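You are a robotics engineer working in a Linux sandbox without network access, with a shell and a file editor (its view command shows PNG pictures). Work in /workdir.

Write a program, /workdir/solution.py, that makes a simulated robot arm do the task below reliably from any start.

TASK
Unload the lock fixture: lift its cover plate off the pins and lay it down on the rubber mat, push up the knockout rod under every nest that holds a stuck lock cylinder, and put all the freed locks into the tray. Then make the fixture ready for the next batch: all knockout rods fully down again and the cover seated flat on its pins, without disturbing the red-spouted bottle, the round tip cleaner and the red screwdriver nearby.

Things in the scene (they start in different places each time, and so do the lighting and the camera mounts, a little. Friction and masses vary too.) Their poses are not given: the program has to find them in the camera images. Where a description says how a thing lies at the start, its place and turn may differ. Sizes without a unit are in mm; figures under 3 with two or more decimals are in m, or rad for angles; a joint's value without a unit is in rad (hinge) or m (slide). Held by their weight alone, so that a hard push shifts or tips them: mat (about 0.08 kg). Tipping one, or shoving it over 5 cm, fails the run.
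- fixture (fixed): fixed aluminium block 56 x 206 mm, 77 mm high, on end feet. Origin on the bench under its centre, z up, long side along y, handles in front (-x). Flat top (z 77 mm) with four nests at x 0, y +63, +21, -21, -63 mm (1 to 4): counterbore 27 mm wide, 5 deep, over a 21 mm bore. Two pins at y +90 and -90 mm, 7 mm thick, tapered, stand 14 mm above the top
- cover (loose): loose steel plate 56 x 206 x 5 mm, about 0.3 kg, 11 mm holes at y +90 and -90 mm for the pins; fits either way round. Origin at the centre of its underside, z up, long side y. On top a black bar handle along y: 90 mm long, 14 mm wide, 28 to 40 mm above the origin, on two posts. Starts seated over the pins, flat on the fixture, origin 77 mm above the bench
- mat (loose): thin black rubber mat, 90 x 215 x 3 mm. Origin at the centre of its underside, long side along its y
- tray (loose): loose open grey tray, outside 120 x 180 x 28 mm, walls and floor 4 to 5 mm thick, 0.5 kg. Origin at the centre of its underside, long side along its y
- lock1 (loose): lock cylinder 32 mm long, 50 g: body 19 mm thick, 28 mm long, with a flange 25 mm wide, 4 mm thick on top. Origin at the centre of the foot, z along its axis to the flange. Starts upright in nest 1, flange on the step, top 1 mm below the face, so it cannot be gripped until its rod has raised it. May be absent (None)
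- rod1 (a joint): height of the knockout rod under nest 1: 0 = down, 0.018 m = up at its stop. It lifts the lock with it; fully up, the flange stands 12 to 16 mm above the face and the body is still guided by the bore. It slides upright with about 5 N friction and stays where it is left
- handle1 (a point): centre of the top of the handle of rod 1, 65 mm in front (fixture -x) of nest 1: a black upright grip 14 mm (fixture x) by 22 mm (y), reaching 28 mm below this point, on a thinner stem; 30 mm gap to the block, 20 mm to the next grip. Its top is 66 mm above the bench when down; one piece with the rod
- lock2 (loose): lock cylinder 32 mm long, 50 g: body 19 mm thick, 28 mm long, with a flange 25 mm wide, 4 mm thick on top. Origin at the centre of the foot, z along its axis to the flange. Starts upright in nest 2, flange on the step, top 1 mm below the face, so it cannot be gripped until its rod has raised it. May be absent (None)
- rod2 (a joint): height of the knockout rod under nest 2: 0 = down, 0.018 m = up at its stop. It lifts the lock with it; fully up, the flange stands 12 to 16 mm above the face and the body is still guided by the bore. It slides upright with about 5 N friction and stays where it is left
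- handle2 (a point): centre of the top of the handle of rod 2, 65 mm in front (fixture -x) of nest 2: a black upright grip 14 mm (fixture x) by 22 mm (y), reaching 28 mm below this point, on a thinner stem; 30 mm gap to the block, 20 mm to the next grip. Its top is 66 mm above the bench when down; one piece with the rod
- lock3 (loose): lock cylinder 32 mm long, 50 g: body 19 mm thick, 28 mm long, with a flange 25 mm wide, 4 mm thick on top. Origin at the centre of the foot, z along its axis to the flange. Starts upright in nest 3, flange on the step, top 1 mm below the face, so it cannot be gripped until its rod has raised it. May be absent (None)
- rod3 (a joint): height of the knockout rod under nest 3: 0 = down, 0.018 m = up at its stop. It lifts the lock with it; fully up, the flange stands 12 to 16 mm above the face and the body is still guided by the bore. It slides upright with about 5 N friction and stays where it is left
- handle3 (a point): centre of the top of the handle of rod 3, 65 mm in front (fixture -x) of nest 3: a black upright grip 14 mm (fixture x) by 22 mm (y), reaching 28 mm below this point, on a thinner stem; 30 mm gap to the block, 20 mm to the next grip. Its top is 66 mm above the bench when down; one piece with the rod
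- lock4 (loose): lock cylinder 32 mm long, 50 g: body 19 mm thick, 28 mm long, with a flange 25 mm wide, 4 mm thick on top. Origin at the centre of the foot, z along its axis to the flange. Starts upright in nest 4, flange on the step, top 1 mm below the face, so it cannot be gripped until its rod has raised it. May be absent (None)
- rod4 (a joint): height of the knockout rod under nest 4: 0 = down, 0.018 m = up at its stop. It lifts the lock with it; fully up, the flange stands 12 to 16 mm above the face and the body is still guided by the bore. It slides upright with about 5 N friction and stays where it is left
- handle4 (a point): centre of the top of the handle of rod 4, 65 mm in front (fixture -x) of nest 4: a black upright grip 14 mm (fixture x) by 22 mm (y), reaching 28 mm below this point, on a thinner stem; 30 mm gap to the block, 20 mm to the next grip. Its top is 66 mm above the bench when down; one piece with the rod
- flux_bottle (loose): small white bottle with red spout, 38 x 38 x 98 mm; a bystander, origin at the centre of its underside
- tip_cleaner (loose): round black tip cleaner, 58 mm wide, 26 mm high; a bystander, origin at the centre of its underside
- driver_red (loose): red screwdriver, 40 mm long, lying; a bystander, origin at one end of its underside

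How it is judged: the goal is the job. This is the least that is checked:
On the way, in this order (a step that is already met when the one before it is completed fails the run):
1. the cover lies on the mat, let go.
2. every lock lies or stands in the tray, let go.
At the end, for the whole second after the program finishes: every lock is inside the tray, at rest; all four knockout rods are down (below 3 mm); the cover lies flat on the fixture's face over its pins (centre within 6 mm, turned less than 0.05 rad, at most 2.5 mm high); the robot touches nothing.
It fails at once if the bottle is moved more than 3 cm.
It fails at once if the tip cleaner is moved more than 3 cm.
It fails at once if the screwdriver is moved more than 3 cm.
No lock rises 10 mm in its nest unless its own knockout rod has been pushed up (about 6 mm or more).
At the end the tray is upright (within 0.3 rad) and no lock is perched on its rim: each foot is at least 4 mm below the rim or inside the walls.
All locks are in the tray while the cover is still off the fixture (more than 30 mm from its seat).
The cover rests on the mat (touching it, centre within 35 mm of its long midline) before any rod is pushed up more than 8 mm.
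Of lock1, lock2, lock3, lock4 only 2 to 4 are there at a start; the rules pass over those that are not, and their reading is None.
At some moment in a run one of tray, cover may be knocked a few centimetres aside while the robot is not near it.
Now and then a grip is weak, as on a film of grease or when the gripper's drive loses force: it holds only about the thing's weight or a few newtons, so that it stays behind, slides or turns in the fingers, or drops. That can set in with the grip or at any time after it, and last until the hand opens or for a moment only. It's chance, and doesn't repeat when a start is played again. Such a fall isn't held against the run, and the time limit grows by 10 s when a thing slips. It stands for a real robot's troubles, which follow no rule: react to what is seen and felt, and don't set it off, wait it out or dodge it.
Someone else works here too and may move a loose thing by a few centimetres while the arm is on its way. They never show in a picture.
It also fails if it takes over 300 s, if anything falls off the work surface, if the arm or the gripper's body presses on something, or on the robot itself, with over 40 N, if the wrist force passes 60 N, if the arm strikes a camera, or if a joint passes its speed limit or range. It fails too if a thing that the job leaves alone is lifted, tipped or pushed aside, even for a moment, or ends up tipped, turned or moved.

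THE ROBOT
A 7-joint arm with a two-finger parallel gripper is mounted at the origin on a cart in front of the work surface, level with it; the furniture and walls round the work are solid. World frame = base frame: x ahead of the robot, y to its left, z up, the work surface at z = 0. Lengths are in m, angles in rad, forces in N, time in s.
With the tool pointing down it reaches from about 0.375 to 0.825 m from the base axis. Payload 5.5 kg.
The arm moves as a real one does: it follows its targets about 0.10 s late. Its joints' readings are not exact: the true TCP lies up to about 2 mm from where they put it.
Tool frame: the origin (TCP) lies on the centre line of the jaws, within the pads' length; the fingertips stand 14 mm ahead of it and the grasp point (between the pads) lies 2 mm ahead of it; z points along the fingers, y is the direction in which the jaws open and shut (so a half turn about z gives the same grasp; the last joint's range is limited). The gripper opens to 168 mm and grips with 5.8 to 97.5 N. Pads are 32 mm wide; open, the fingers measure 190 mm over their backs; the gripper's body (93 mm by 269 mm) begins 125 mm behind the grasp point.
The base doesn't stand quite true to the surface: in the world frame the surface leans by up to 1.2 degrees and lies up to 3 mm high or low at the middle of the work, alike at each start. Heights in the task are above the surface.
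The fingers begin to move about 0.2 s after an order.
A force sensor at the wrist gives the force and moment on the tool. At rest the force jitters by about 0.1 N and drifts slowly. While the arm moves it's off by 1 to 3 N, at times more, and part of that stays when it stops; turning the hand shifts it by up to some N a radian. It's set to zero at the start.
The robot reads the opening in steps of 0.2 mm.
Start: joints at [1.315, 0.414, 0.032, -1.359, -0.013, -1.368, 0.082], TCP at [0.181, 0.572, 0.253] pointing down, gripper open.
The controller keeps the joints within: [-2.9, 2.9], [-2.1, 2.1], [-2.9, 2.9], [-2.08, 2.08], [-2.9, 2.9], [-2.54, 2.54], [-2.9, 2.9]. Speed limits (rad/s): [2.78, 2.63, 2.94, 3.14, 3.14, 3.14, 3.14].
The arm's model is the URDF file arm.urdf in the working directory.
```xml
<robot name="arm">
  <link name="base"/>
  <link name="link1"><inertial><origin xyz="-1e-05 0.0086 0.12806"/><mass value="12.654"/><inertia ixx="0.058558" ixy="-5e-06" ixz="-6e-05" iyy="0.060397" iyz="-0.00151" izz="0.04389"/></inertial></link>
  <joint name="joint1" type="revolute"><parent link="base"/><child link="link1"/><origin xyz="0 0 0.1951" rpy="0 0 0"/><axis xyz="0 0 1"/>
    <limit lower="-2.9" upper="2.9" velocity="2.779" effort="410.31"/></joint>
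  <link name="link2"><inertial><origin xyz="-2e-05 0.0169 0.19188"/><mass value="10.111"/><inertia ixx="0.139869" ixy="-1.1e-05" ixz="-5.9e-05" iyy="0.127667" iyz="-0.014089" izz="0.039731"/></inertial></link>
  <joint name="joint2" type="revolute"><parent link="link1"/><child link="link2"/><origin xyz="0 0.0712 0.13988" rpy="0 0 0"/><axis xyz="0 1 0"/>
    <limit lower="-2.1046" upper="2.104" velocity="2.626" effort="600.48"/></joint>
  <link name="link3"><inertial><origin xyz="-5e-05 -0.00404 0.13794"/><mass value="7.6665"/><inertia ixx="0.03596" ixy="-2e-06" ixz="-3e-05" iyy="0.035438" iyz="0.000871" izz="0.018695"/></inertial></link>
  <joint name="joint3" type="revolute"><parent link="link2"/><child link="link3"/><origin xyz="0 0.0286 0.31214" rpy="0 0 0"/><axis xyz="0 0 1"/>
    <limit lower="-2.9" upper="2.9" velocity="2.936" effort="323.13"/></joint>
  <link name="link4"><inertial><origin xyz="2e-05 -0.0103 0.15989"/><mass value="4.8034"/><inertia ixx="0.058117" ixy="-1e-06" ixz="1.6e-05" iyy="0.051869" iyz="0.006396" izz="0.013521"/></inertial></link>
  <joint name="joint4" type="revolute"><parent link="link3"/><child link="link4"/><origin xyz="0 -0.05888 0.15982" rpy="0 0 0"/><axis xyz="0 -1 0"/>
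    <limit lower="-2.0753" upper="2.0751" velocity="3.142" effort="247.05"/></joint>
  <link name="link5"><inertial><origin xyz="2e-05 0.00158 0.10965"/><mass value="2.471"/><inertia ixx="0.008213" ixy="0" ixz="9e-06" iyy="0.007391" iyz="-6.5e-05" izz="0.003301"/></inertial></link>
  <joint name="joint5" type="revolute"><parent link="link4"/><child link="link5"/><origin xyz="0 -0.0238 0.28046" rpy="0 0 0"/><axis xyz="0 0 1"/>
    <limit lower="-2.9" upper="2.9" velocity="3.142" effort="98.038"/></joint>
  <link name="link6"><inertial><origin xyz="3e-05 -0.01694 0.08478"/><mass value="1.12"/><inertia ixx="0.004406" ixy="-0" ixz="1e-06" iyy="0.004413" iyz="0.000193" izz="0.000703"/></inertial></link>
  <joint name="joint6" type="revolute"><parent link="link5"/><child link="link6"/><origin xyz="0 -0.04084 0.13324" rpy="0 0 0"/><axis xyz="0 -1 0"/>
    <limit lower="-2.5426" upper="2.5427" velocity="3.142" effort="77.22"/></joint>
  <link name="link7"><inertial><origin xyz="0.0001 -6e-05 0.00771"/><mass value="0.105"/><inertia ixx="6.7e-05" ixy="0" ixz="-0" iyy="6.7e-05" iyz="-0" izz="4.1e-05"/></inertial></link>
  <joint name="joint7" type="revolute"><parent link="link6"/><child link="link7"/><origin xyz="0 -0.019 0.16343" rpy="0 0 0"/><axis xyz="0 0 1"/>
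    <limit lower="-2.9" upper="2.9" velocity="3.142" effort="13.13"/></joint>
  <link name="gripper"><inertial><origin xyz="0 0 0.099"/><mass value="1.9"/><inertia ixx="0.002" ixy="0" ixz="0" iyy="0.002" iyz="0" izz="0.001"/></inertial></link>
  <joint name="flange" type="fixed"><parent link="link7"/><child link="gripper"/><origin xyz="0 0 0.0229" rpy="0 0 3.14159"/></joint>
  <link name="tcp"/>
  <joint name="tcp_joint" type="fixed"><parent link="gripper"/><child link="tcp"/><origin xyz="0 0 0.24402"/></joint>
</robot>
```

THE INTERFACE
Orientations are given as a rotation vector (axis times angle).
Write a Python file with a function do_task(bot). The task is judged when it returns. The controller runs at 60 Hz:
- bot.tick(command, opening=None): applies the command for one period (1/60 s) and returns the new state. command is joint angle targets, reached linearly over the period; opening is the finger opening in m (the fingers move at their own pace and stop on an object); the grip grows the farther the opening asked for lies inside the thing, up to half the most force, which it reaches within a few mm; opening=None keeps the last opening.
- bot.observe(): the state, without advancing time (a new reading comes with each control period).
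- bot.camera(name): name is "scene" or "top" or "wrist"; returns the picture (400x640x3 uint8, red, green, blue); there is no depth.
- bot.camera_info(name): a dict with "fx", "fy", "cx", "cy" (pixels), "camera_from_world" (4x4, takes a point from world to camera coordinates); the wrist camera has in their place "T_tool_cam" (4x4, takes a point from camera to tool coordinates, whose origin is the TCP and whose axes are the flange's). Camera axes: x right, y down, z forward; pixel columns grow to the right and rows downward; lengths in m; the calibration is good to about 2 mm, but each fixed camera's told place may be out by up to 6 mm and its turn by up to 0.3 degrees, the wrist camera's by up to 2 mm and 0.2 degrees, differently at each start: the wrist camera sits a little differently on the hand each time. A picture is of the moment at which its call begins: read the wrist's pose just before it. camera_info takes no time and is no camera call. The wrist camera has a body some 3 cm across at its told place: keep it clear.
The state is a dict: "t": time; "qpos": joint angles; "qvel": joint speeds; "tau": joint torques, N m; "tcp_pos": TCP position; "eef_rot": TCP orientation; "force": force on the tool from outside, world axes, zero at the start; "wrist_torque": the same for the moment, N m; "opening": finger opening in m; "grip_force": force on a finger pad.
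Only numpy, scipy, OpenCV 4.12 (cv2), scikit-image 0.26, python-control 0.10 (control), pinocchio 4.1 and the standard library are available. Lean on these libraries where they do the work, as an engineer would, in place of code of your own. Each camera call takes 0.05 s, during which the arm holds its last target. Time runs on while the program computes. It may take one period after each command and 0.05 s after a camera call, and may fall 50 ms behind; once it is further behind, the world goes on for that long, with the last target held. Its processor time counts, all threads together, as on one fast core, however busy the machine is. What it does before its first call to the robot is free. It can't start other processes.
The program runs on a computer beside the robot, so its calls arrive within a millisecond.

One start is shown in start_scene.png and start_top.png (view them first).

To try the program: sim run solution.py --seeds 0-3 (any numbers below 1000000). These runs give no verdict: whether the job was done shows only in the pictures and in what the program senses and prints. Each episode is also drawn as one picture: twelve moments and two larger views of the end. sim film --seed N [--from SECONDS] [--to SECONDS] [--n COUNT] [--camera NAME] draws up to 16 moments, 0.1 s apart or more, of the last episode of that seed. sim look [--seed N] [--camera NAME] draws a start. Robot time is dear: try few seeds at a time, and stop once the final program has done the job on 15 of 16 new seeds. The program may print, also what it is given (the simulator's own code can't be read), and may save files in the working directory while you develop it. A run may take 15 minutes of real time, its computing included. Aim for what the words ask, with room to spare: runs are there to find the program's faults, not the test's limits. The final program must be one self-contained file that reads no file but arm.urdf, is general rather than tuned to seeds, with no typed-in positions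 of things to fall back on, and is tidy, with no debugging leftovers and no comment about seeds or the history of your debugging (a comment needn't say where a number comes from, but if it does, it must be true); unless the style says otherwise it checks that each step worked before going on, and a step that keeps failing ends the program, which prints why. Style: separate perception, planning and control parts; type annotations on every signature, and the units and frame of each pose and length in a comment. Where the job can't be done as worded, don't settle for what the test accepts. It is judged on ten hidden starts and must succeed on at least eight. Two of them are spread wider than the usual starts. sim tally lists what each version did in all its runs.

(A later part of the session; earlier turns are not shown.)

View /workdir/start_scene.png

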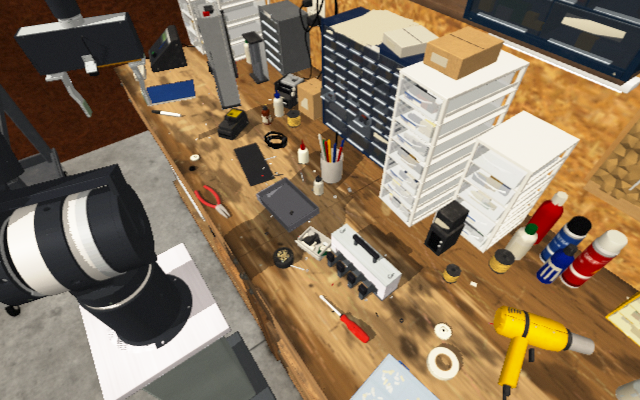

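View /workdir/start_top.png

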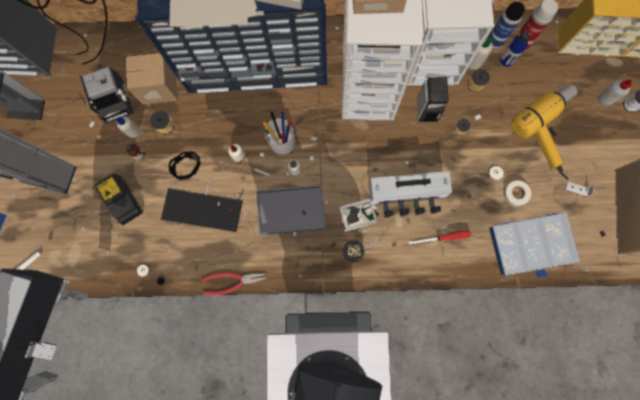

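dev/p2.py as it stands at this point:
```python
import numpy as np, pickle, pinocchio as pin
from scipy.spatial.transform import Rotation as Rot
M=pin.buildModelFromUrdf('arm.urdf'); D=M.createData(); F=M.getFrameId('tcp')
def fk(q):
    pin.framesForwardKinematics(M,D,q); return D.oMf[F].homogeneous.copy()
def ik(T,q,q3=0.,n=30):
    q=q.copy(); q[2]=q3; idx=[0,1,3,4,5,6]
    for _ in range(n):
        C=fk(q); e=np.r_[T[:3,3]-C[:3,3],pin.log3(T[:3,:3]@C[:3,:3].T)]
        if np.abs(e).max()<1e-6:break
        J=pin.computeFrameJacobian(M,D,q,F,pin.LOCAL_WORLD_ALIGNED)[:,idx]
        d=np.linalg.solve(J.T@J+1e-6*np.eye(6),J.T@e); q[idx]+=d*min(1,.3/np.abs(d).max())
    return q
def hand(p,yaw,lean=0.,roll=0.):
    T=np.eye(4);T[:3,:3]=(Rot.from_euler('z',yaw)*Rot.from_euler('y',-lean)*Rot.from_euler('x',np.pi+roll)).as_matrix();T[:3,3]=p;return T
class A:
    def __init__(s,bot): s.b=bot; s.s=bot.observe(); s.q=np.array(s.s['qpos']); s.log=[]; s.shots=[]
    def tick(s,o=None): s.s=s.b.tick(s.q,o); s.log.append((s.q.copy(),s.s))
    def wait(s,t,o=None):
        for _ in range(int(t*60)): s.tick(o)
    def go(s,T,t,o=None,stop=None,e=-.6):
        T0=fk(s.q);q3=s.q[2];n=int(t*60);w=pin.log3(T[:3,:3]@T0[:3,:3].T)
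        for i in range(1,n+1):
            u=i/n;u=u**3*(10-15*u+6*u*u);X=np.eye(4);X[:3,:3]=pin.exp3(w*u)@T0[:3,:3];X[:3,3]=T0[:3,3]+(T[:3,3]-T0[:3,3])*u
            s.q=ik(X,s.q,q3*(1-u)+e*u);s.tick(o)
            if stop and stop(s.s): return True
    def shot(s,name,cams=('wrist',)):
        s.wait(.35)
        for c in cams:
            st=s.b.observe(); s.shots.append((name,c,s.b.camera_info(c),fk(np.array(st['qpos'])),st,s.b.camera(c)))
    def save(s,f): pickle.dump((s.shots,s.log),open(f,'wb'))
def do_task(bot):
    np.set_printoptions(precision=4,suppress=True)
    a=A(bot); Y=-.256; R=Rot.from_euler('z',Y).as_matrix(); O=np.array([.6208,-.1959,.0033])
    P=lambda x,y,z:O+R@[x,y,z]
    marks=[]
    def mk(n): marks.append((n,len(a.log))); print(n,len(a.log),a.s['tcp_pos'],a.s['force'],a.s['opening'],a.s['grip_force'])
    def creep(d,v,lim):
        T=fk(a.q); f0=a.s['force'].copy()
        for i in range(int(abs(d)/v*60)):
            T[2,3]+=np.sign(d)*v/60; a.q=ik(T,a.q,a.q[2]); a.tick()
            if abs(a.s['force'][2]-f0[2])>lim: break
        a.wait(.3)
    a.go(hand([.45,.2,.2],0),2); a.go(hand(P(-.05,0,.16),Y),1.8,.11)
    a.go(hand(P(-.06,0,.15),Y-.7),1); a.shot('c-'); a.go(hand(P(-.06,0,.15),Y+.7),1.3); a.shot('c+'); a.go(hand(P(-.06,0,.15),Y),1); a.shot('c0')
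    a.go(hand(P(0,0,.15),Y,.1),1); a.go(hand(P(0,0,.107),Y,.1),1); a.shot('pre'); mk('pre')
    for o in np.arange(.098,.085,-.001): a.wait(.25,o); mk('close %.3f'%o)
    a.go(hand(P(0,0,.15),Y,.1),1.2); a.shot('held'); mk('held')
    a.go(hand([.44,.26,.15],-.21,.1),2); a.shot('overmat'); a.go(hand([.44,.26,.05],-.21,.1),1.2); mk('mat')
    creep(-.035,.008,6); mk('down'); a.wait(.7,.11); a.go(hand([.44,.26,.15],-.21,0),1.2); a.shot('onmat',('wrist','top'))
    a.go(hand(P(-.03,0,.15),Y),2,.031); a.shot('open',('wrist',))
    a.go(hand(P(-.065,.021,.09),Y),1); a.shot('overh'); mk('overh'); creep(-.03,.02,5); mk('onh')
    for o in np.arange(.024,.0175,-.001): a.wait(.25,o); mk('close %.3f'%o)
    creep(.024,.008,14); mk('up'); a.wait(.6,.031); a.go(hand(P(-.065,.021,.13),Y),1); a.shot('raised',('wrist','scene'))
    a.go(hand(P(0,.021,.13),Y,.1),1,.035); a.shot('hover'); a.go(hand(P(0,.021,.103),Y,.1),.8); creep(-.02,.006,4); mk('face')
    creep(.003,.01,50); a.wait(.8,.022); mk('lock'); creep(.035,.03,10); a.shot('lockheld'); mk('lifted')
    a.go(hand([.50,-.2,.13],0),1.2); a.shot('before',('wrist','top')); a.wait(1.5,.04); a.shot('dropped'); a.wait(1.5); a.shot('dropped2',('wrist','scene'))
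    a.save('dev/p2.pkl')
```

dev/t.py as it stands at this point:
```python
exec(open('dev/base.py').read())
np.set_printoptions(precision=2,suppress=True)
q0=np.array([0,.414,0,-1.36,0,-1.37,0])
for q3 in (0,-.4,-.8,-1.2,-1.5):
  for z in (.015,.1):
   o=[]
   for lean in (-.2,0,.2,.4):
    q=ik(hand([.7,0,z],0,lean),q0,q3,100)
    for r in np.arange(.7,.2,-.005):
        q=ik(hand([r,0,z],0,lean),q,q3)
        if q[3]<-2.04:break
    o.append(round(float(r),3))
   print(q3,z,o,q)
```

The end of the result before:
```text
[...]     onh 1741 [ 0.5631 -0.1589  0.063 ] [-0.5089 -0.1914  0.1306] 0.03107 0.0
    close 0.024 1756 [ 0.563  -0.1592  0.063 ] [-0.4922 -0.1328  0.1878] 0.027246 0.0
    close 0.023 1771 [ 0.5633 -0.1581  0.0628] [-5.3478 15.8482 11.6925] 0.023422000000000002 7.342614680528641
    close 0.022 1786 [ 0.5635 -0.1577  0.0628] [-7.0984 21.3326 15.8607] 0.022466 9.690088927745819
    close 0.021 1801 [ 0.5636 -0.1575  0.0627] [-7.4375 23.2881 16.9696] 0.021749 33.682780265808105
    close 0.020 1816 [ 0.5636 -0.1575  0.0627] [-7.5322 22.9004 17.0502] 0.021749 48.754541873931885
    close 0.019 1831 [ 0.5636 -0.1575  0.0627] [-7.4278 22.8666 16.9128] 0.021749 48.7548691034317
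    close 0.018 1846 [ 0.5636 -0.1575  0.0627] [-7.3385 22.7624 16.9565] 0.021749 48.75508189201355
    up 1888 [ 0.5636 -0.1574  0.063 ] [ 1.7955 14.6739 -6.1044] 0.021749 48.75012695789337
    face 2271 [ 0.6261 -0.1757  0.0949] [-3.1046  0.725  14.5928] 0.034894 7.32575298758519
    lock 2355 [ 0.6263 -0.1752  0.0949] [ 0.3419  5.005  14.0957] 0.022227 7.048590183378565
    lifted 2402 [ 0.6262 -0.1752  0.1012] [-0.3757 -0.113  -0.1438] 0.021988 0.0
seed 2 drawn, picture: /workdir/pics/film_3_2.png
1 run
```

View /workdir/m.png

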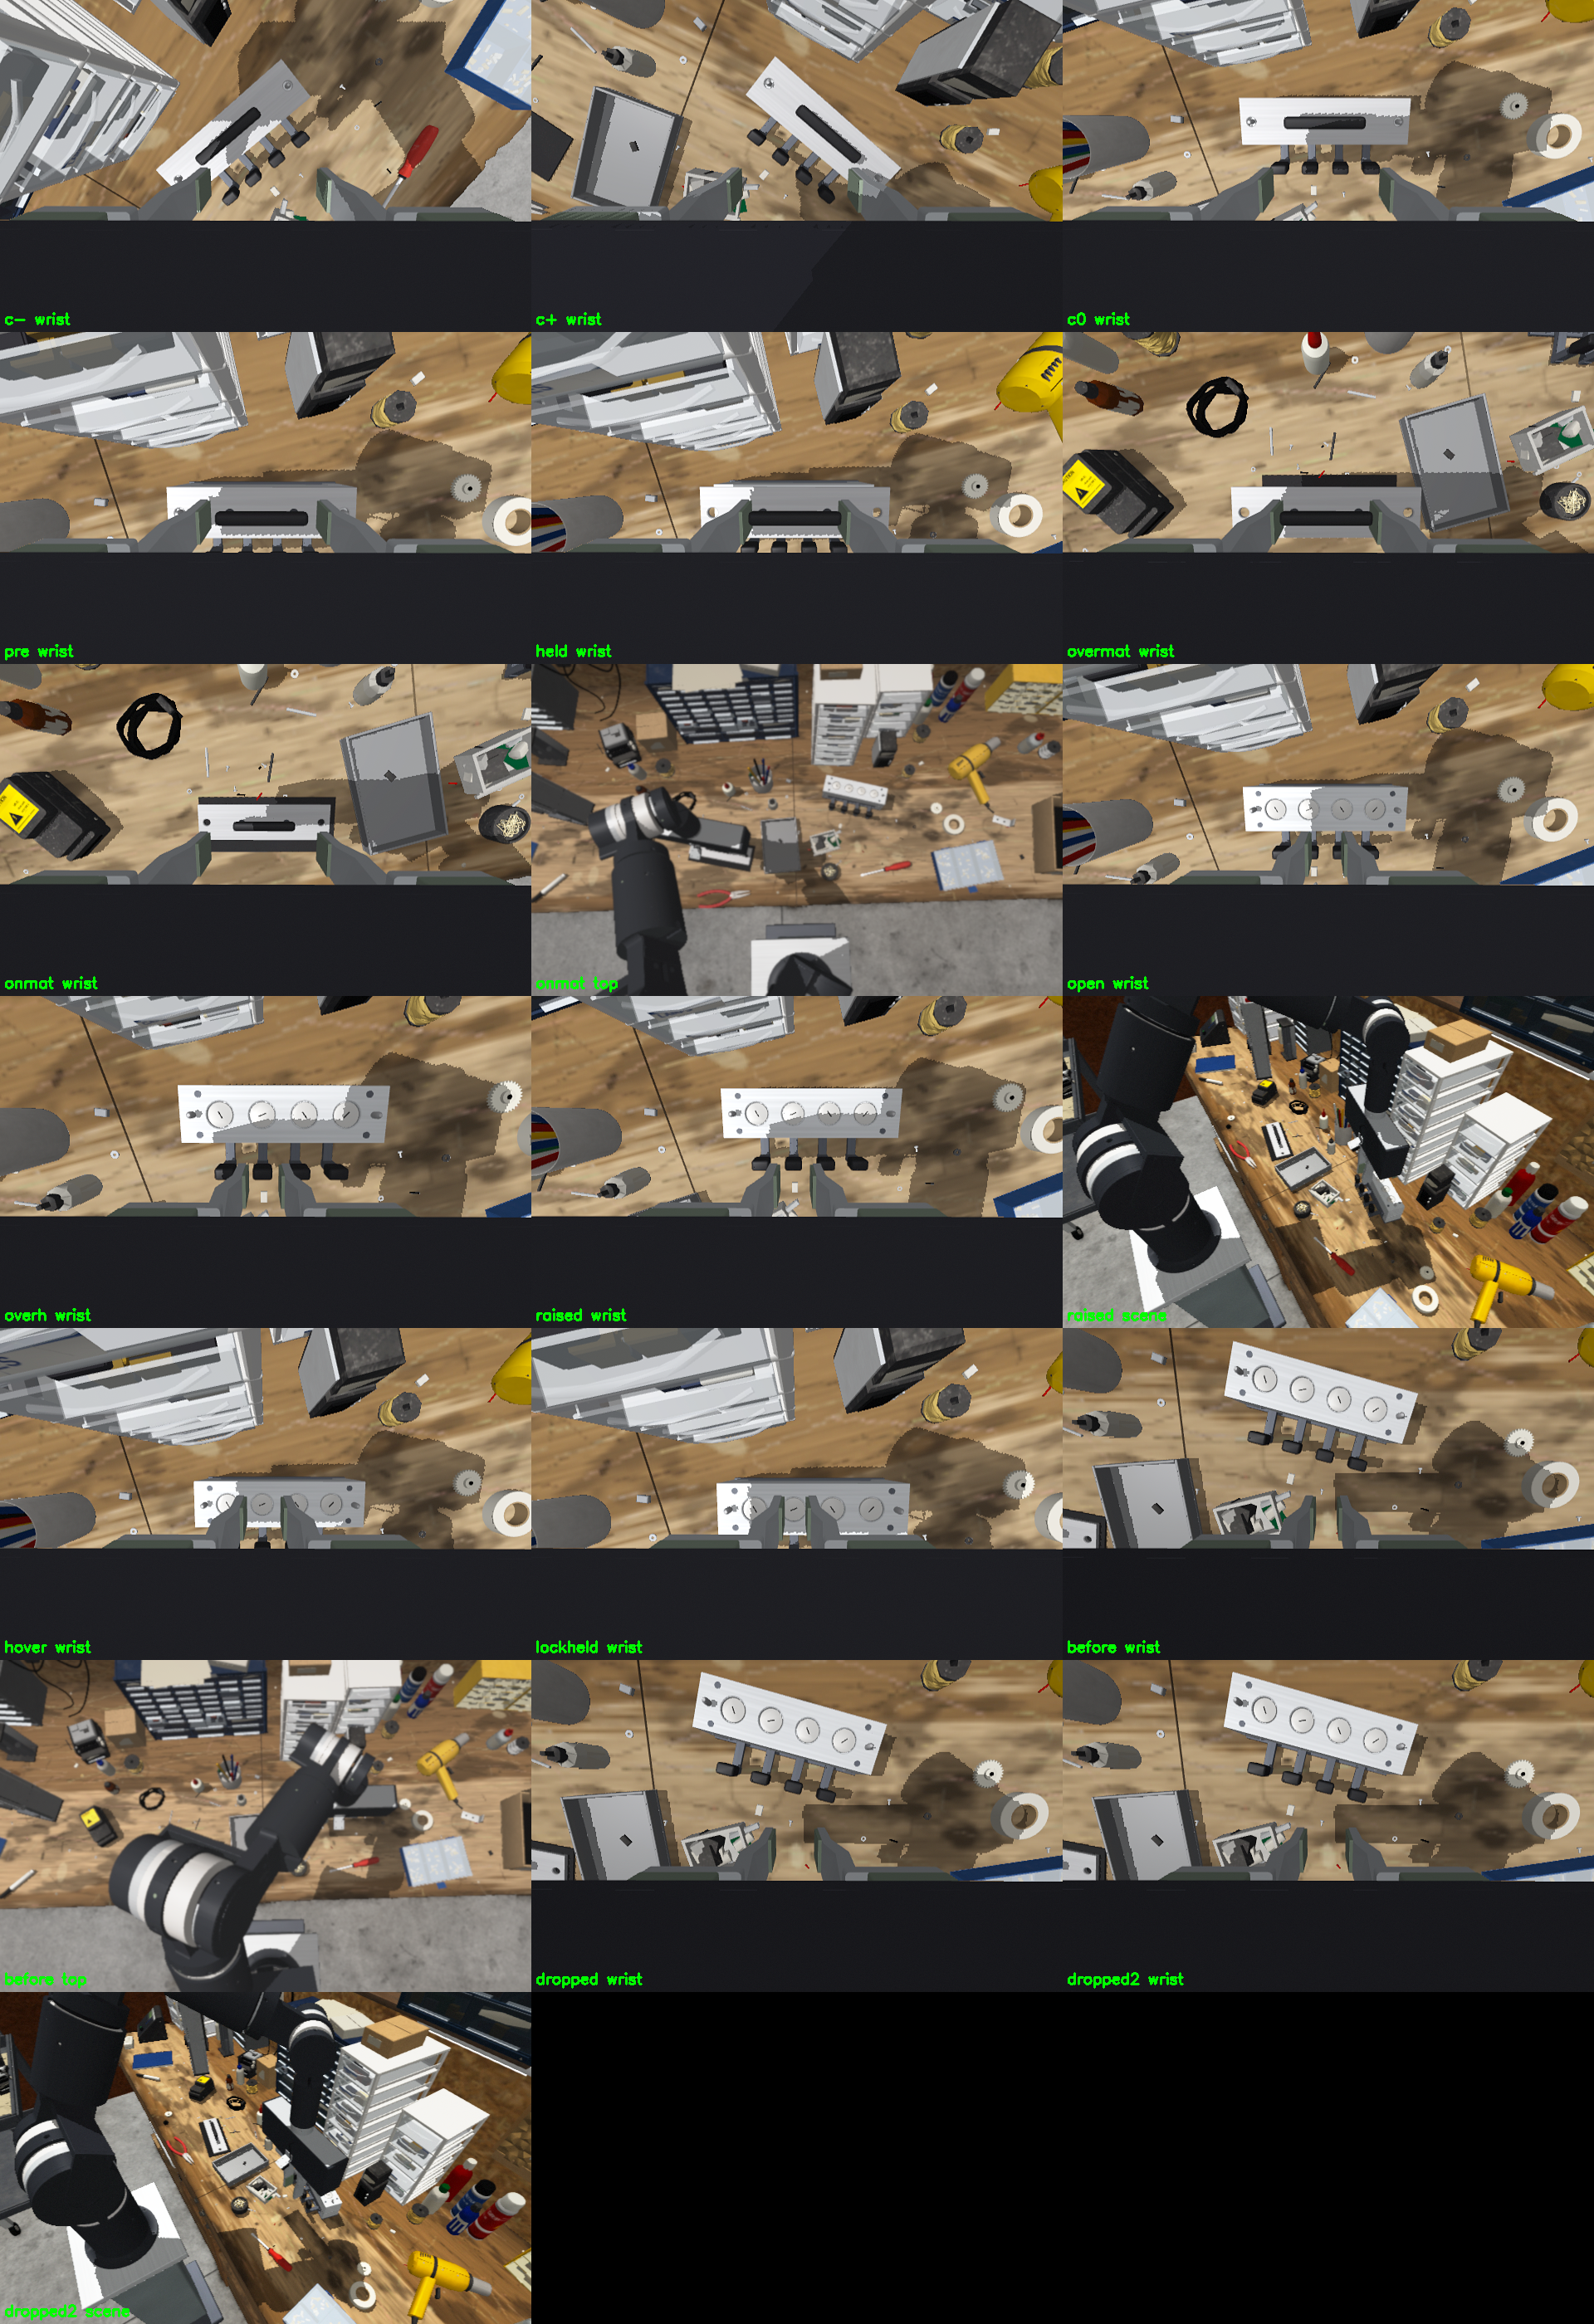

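```bash
cd /workdir; python - <<'E'
import pickle,cv2,numpy as np
np.set_printoptions(precision=2,suppress=True,linewidth=170)
sh,log=pickle.load(open('dev/p2.pkl','rb'))
z=lambda i,x,y,w,h,s:cv2.resize(sh[i][-1][y:y+h,x:x+w,::-1],None,fx=s,fy=s,interpolation=cv2.INTER_CUBIC)
cv2.imwrite('m.png',np.vstack([z(9,200,90,290,140,5),z(14,180,0,290,130,5),z(4,180,170,290,100,5)]))
exec(open('dev/base.py').read())
for r in (range(1240,1280,2),range(1752,1790,2),range(1860,1890,2),range(2235,2300,3),range(830,925,5)):
  for i in r: print(i,fk(log[i][0])[:3,3]*1000,log[i][1]['tcp_pos']*1000,log[i][1]['force'],log[i][1]['wrist_torque'],round(log[i][1]['opening'],4),round(log[i][1]['grip_force'],1))
  print()
E
```

View /workdir/m.png

```text
1240 [440.   260.    35.33] [440.04 259.95  36.07] [-0.15 -0.32 -2.41] [0.06 0.26 0.  ] 0.0894 48.8
1242 [440.   260.    35.07] [440.04 259.94  35.81] [-0.11  0.09 -2.2 ] [ 0.06  0.26 -0.01] 0.0894 48.8
1244 [440.  260.   34.8] [440.04 259.94  35.54] [-0.28  0.15 -2.14] [ 0.05  0.26 -0.  ] 0.0894 48.8
1246 [440.   260.    34.53] [440.04 259.95  35.27] [-0.11  0.13 -2.38] [0.05 0.26 0.  ] 0.0894 48.8
1248 [440.   260.    34.27] [440.04 259.94  35.01] [-0.36 -0.08 -2.24] [ 0.05  0.27 -0.  ] 0.0894 48.8
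1250 [440. 260.  34.] [440.04 259.95  34.74] [-0.44 -0.26 -2.44] [ 0.05  0.26 -0.  ] 0.0894 48.8
1252 [440.   260.    33.73] [440.04 259.94  34.47] [-0.52 -0.05 -2.24] [ 0.05  0.25 -0.01] 0.0894 48.8
1254 [440.   260.    33.47] [440.04 259.95  34.21] [-0.49  0.26 -2.3 ] [0.05 0.27 0.  ] 0.0894 48.8
1256 [440.  260.   33.2] [440.05 259.95  33.95] [-0.61  0.54  0.29] [-0.01  0.23  0.03] 0.0894 48.7
1258 [440.   260.    33.07] [440.07 259.98  33.77] [-4.39  2.33 20.12] [-0.32  0.89 -0.05] 0.0894 48.7
1260 [440.   260.    33.07] [440.07 259.98  33.69] [-5.91  3.   36.41] [-0.12  0.86 -0.14] 0.0894 48.7
1262 [440.   260.    33.07] [440.06 259.98  33.68] [-5.59  2.73 37.22] [-0.22  0.76 -0.17] 0.0894 48.7
1264 [440.   260.    33.07] [440.06 259.99  33.68] [-5.38  2.27 37.35] [-0.34  0.72 -0.21] 0.0894 48.7
1266 [440.   260.    33.07] [440.07 259.99  33.68] [-6.64  1.7  38.52] [-0.54  1.06 -0.24] 0.0894 48.7
1268 [440.   260.    33.07] [440.07 259.98  33.67] [-6.89  1.21 38.52] [-0.58  1.05 -0.25] 0.0894 48.7
1270 [440.   260.    33.07] [440.07 259.99  33.67] [-6.85  1.38 38.56] [-0.59  1.04 -0.25] 0.0894 48.7
1272 [440.   260.    33.07] [440.07 259.99  33.68] [-6.84  1.17 38.42] [-0.61  1.04 -0.26] 0.0894 48.7
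1274 [440.   260.    33.07] [440.07 259.99  33.67] [-6.66  1.27 38.55] [-0.61  1.04 -0.26] 0.0894 48.7
1276 [440.   260.    33.07] [440.06 259.99  33.67] [-6.87  1.27 38.47] [-0.61  1.03 -0.26] 0.0894 48.7
1278 [440.   260.    33.07] [440.07 259.99  33.68] [-6.67  1.42 38.6 ] [-0.62  1.03 -0.27] 0.0894 48.7

1752 [ 563.24 -159.13   63.3 ] [ 562.98 -159.21   62.98] [-0.63 -0.03  0.08] [0.   0.01 0.01] 0.0311 0.0
1754 [ 563.24 -159.13   63.3 ] [ 562.97 -159.22   62.98] [-0.48 -0.23  0.08] [-0.    0.01 -0.  ] 0.0284 0.0
1756 [ 563.24 -159.13   63.3 ] [ 562.97 -159.19   62.97] [0.23 2.   0.96] [ 1.02 -0.27  0.01] 0.0263 2.4
1758 [ 563.24 -159.13   63.3 ] [ 563.12 -158.72   62.92] [-2.19  9.28  6.27] [2.56 0.44 0.07] 0.0251 4.1
1760 [ 563.24 -159.13   63.3 ] [ 563.22 -158.49   62.87] [-2.53  9.9   6.2 ] [2.71 0.6  0.08] 0.0246 4.2
1762 [ 563.24 -159.13   63.3 ] [ 563.25 -158.39   62.87] [-3.23 11.11  7.53] [3.18 0.71 0.09] 0.0244 5.1
1764 [ 563.24 -159.13   63.3 ] [ 563.27 -158.35   62.87] [-3.71 11.69  8.07] [3.36 0.8  0.1 ] 0.0241 5.4
1766 [ 563.24 -159.13   63.3 ] [ 563.27 -158.32   62.86] [-3.92 12.07  8.77] [3.43 0.85 0.1 ] 0.0241 5.5
1768 [ 563.24 -159.13   63.3 ] [ 563.29 -158.23   62.85] [-3.42 14.92  9.4 ] [4.32 0.75 0.12] 0.0239 7.1
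1770 [ 563.24 -159.13   63.3 ] [ 563.35 -158.07   62.83] [-5.35 15.85 11.69] [4.57 1.16 0.14] 0.0234 7.3
1772 [ 563.24 -159.13   63.3 ] [ 563.37 -158.     62.81] [-5.34 16.72 12.67] [4.77 1.29 0.16] 0.0234 7.6
1774 [ 563.24 -159.13   63.3 ] [ 563.37 -157.96   62.81] [-5.95 17.23 12.82] [4.88 1.35 0.16] 0.0232 7.8
1776 [ 563.24 -159.13   63.3 ] [ 563.38 -157.94   62.81] [-5.87 17.36 12.95] [4.93 1.39 0.18] 0.0232 7.8
1778 [ 563.24 -159.13   63.3 ] [ 563.38 -157.94   62.81] [-5.83 17.54 13.03] [4.96 1.39 0.17] 0.0232 7.9
1780 [ 563.24 -159.13   63.3 ] [ 563.39 -157.93   62.81] [-5.84 17.65 13.09] [4.98 1.39 0.16] 0.0232 7.9
1782 [ 563.24 -159.13   63.3 ] [ 563.39 -157.93   62.81] [-5.99 17.59 13.17] [4.98 1.41 0.16] 0.0232 7.9
1784 [ 563.24 -159.13   63.3 ] [ 563.44 -157.76   62.79] [-6.35 21.32 15.06] [5.91 1.51 0.19] 0.0227 9.4
1786 [ 563.24 -159.13   63.3 ] [ 563.48 -157.65   62.77] [-7.24 21.65 14.75] [5.99 1.59 0.19] 0.0225 9.6
1788 [ 563.24 -159.13   63.3 ] [ 563.51 -157.61   62.77] [-5.95 21.45 14.12] [6.04 1.48 0.2 ] 0.0222 9.8

1860 [ 563.24 -159.13   65.3 ] [ 563.51 -157.42   62.75] [-1.92 19.69 12.04] [5.6  0.37 0.21] 0.0217 48.8
1862 [ 563.24 -159.13   65.57] [ 563.51 -157.42   62.75] [-1.59 19.62 11.27] [5.52 0.21 0.2 ] 0.0217 48.8
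1864 [ 563.24 -159.13   65.83] [ 563.51 -157.41   62.75] [-0.72 18.94 10.81] [ 5.37 -0.01  0.2 ] 0.0217 48.8
1866 [ 563.24 -159.13   66.1 ] [ 563.51 -157.4    62.76] [ 0.16 18.37  8.89] [ 5.18 -0.26  0.2 ] 0.0217 48.8
1868 [ 563.24 -159.13   66.37] [ 563.52 -157.39   62.81] [ 1.1  17.38  4.42] [ 4.92 -0.39  0.19] 0.0217 48.8
1870 [ 563.24 -159.13   66.5 ] [ 563.54 -157.39   62.87] [ 1.59 16.25 -0.78] [ 4.59 -0.53  0.18] 0.0217 48.8
1872 [ 563.24 -159.13   66.5 ] [ 563.56 -157.38   62.92] [ 1.79 15.27 -5.91] [ 4.32 -0.58  0.16] 0.0217 48.8
1874 [ 563.24 -159.13   66.5 ] [ 563.56 -157.37   62.97] [ 1.89 14.47 -6.08] [ 4.19 -0.55  0.17] 0.0217 48.7
1876 [ 563.24 -159.13   66.5 ] [ 563.56 -157.36   62.98] [ 1.66 14.64 -6.03] [ 4.11 -0.58  0.16] 0.0217 48.7
1878 [ 563.24 -159.13   66.5 ] [ 563.56 -157.37   62.98] [ 2.07 14.49 -6.07] [ 4.1  -0.62  0.18] 0.0217 48.8
1880 [ 563.24 -159.13   66.5 ] [ 563.56 -157.36   62.98] [ 2.09 14.66 -6.15] [ 4.1  -0.62  0.19] 0.0217 48.7
1882 [ 563.24 -159.13   66.5 ] [ 563.56 -157.36   62.98] [ 2.11 14.63 -6.07] [ 4.1  -0.63  0.18] 0.0217 48.8
1884 [ 563.24 -159.13   66.5 ] [ 563.56 -157.36   62.98] [ 2.07 14.53 -6.23] [ 4.1  -0.64  0.19] 0.0217 48.7
1886 [ 563.24 -159.13   66.5 ] [ 563.56 -157.36   62.98] [ 2.02 14.49 -6.2 ] [ 4.1  -0.64  0.19] 0.0217 48.8
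1888 [ 563.24 -159.13   66.5 ] [ 563.56 -157.36   62.98] [ 1.96 14.69 -6.04] [ 4.1  -0.64  0.19] 0.0217 48.8

2235 [ 626.12 -175.58   96.1 ] [ 626.09 -175.67   96.66] [-0.38 -0.32  0.19] [ 0.06  0.2  -0.  ] 0.0349 0.0
2238 [ 626.12 -175.58   95.8 ] [ 626.09 -175.67   96.36] [-0.25  0.01  0.34] [ 0.05  0.21 -0.  ] 0.0349 0.0
2241 [ 626.12 -175.58   95.5 ] [ 626.1  -175.67   96.07] [-0.25 -0.24  0.25] [0.06 0.21 0.  ] 0.0349 0.0
2244 [ 626.12 -175.58   95.2 ] [ 626.09 -175.67   95.76] [-0.23 -0.45  0.19] [ 0.05  0.2  -0.01] 0.0349 0.0
2247 [ 626.12 -175.58   94.9 ] [ 626.09 -175.67   95.46] [-0.19 -0.05 -0.37] [ 0.05  0.21 -0.  ] 0.0349 0.0
2250 [ 626.12 -175.58   94.6 ] [ 626.09 -175.68   95.16] [-0.5  -0.19 -0.11] [ 0.07  0.2  -0.01] 0.0349 0.0
2253 [ 626.12 -175.58   94.4 ] [ 626.11 -175.68   94.95] [-1.76  0.29  9.05] [0.38 0.39 0.02] 0.0349 4.6
2256 [ 626.12 -175.58   94.4 ] [ 626.12 -175.68   94.89] [-2.53  0.83 14.43] [0.51 0.55 0.02] 0.0349 7.3
2259 [ 626.12 -175.58   94.4 ] [ 626.13 -175.68   94.9 ] [-2.95  0.82 14.62] [0.49 0.65 0.01] 0.0349 7.3
2262 [ 626.12 -175.58   94.4 ] [ 626.14 -175.68   94.9 ] [-2.91  0.76 14.46] [0.48 0.67 0.02] 0.0349 7.3
2265 [ 626.12 -175.58   94.4 ] [ 626.13 -175.68   94.9 ] [-2.9   0.7  14.53] [0.48 0.69 0.01] 0.0349 7.3
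2268 [ 626.12 -175.58   94.4 ] [ 626.13 -175.67   94.89] [-3.02  0.65 14.49] [0.48 0.7  0.01] 0.0349 7.3
2271 [ 626.12 -175.58   94.57] [ 626.13 -175.68   94.89] [-3.01  0.71 14.58] [0.47 0.7  0.02] 0.0349 7.3
2274 [ 626.12 -175.58   95.07] [ 626.13 -175.68   94.89] [-2.97  0.7  14.51] [0.48 0.69 0.01] 0.0349 7.3
2277 [ 626.12 -175.58   95.57] [ 626.13 -175.67   94.89] [-2.84  0.66 14.57] [0.47 0.7  0.01] 0.0349 7.3
2280 [ 626.12 -175.58   96.07] [ 626.13 -175.67   94.9 ] [-2.87  0.8  14.65] [0.47 0.7  0.02] 0.0349 7.3
2283 [ 626.12 -175.58   96.57] [ 626.13 -175.67   94.89] [-2.99  0.57 14.58] [0.47 0.7  0.02] 0.0349 7.3
2286 [ 626.12 -175.58   97.07] [ 626.13 -175.67   94.89] [-2.97  0.83 14.79] [0.48 0.69 0.01] 0.0349 7.3
2289 [ 626.12 -175.58   97.4 ] [ 626.13 -175.68   94.9 ] [-3.17  0.83 14.71] [0.48 0.69 0.02] 0.0349 7.3
2292 [ 626.12 -175.58   97.4 ] [ 626.13 -175.68   94.89] [-3.06  0.64 14.64] [0.48 0.7  0.01] 0.0349 7.3
2295 [ 626.12 -175.58   97.4 ] [ 626.13 -175.67   94.89] [-2.92  0.82 14.64] [0.47 0.69 0.01] 0.0349 7.3
2298 [ 626.12 -175.58   97.4 ] [ 626.13 -175.67   94.89] [-3.15  0.77 14.6 ] [0.47 0.71 0.02] 0.0349 7.3

830 [ 620.8  -195.9   110.52] [ 620.57 -195.97  110.02] [-0.13 -0.62 -0.13] [-0.03  0.22 -0.01] 0.0894 48.8
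835 [ 620.8 -195.9  111.5] [ 620.57 -195.96  110.02] [-0.3  -0.76 -0.3 ] [-0.03  0.23 -0.02] 0.0894 48.7
840 [ 620.8  -195.9   113.59] [ 620.56 -195.95  110.03] [-0.18 -0.45 -2.37] [ 0.02  0.25 -0.  ] 0.0894 48.8
845 [ 620.8  -195.9   116.85] [ 620.65 -195.82  110.78] [ 1.11 -0.04 -2.75] [0.07 0.11 0.  ] 0.0894 48.8
850 [ 620.8  -195.9   121.16] [ 619.37 -195.39  113.46] [ 1.08  1.48 -4.18] [ 0.59 -0.17  0.16] 0.0894 48.8
855 [ 620.8  -195.9   126.27] [ 619.73 -195.52  118.74] [-0.65 -0.29 -2.84] [ 0.07  0.27 -0.01] 0.0894 48.8
860 [ 620.8 -195.9  131.8] [ 620.51 -195.58  124.98] [-0.63 -0.11 -2.95] [0.07 0.25 0.  ] 0.0894 48.8
865 [ 620.8  -195.9   137.33] [ 621.   -195.44  131.22] [-0.42 -0.04 -2.12] [0.07 0.25 0.01] 0.0894 48.8
870 [ 620.8  -195.9   142.44] [ 621.2  -195.29  137.08] [ 0.04 -0.01 -2.46] [ 0.08  0.26 -0.  ] 0.0894 48.8
875 [ 620.8  -195.9   146.75] [ 621.31 -195.13  142.34] [-0.63 -0.26 -2.3 ] [ 0.08  0.25 -0.  ] 0.0894 48.8
880 [ 620.8  -195.9   150.01] [ 621.39 -194.97  146.75] [-0.38 -0.1  -2.51] [ 0.07  0.25 -0.  ] 0.0894 48.8
885 [ 620.8 -195.9  152.1] [ 621.42 -194.85  150.06] [-0.65 -0.28 -1.87] [ 0.07  0.25 -0.  ] 0.0894 48.8
890 [ 620.8  -195.9   153.08] [ 621.4  -194.75  152.16] [-0.29 -0.05 -2.07] [ 0.07  0.25 -0.01] 0.0894 48.8
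895 [ 620.8 -195.9  153.3] [ 621.3 -194.7  153.1] [-0.46 -0.16 -2.05] [ 0.07  0.24 -0.01] 0.0894 48.8
900 [ 620.8 -195.9  153.3] [ 621.15 -194.68  153.24] [-0.31  0.04 -2.58] [ 0.1   0.26 -0.01] 0.0894 48.8
905 [ 620.8 -195.9  153.3] [ 620.99 -194.94  153.22] [-0.37  0.03 -2.54] [ 0.08  0.27 -0.01] 0.0894 48.8
910 [ 620.8 -195.9  153.3] [ 620.86 -195.35  153.23] [-0.39  0.06 -2.57] [ 0.07  0.26 -0.  ] 0.0894 48.8
915 [ 620.8 -195.9  153.3] [ 620.76 -195.66  153.23] [-0.3  -0.16 -2.32] [ 0.06  0.27 -0.  ] 0.0894 48.8
920 [ 620.77 -195.83  153.3 ] [ 620.68 -195.89  153.23] [-0.54 -0.11 -2.38] [ 0.07  0.26 -0.  ] 0.0894 48.8
```

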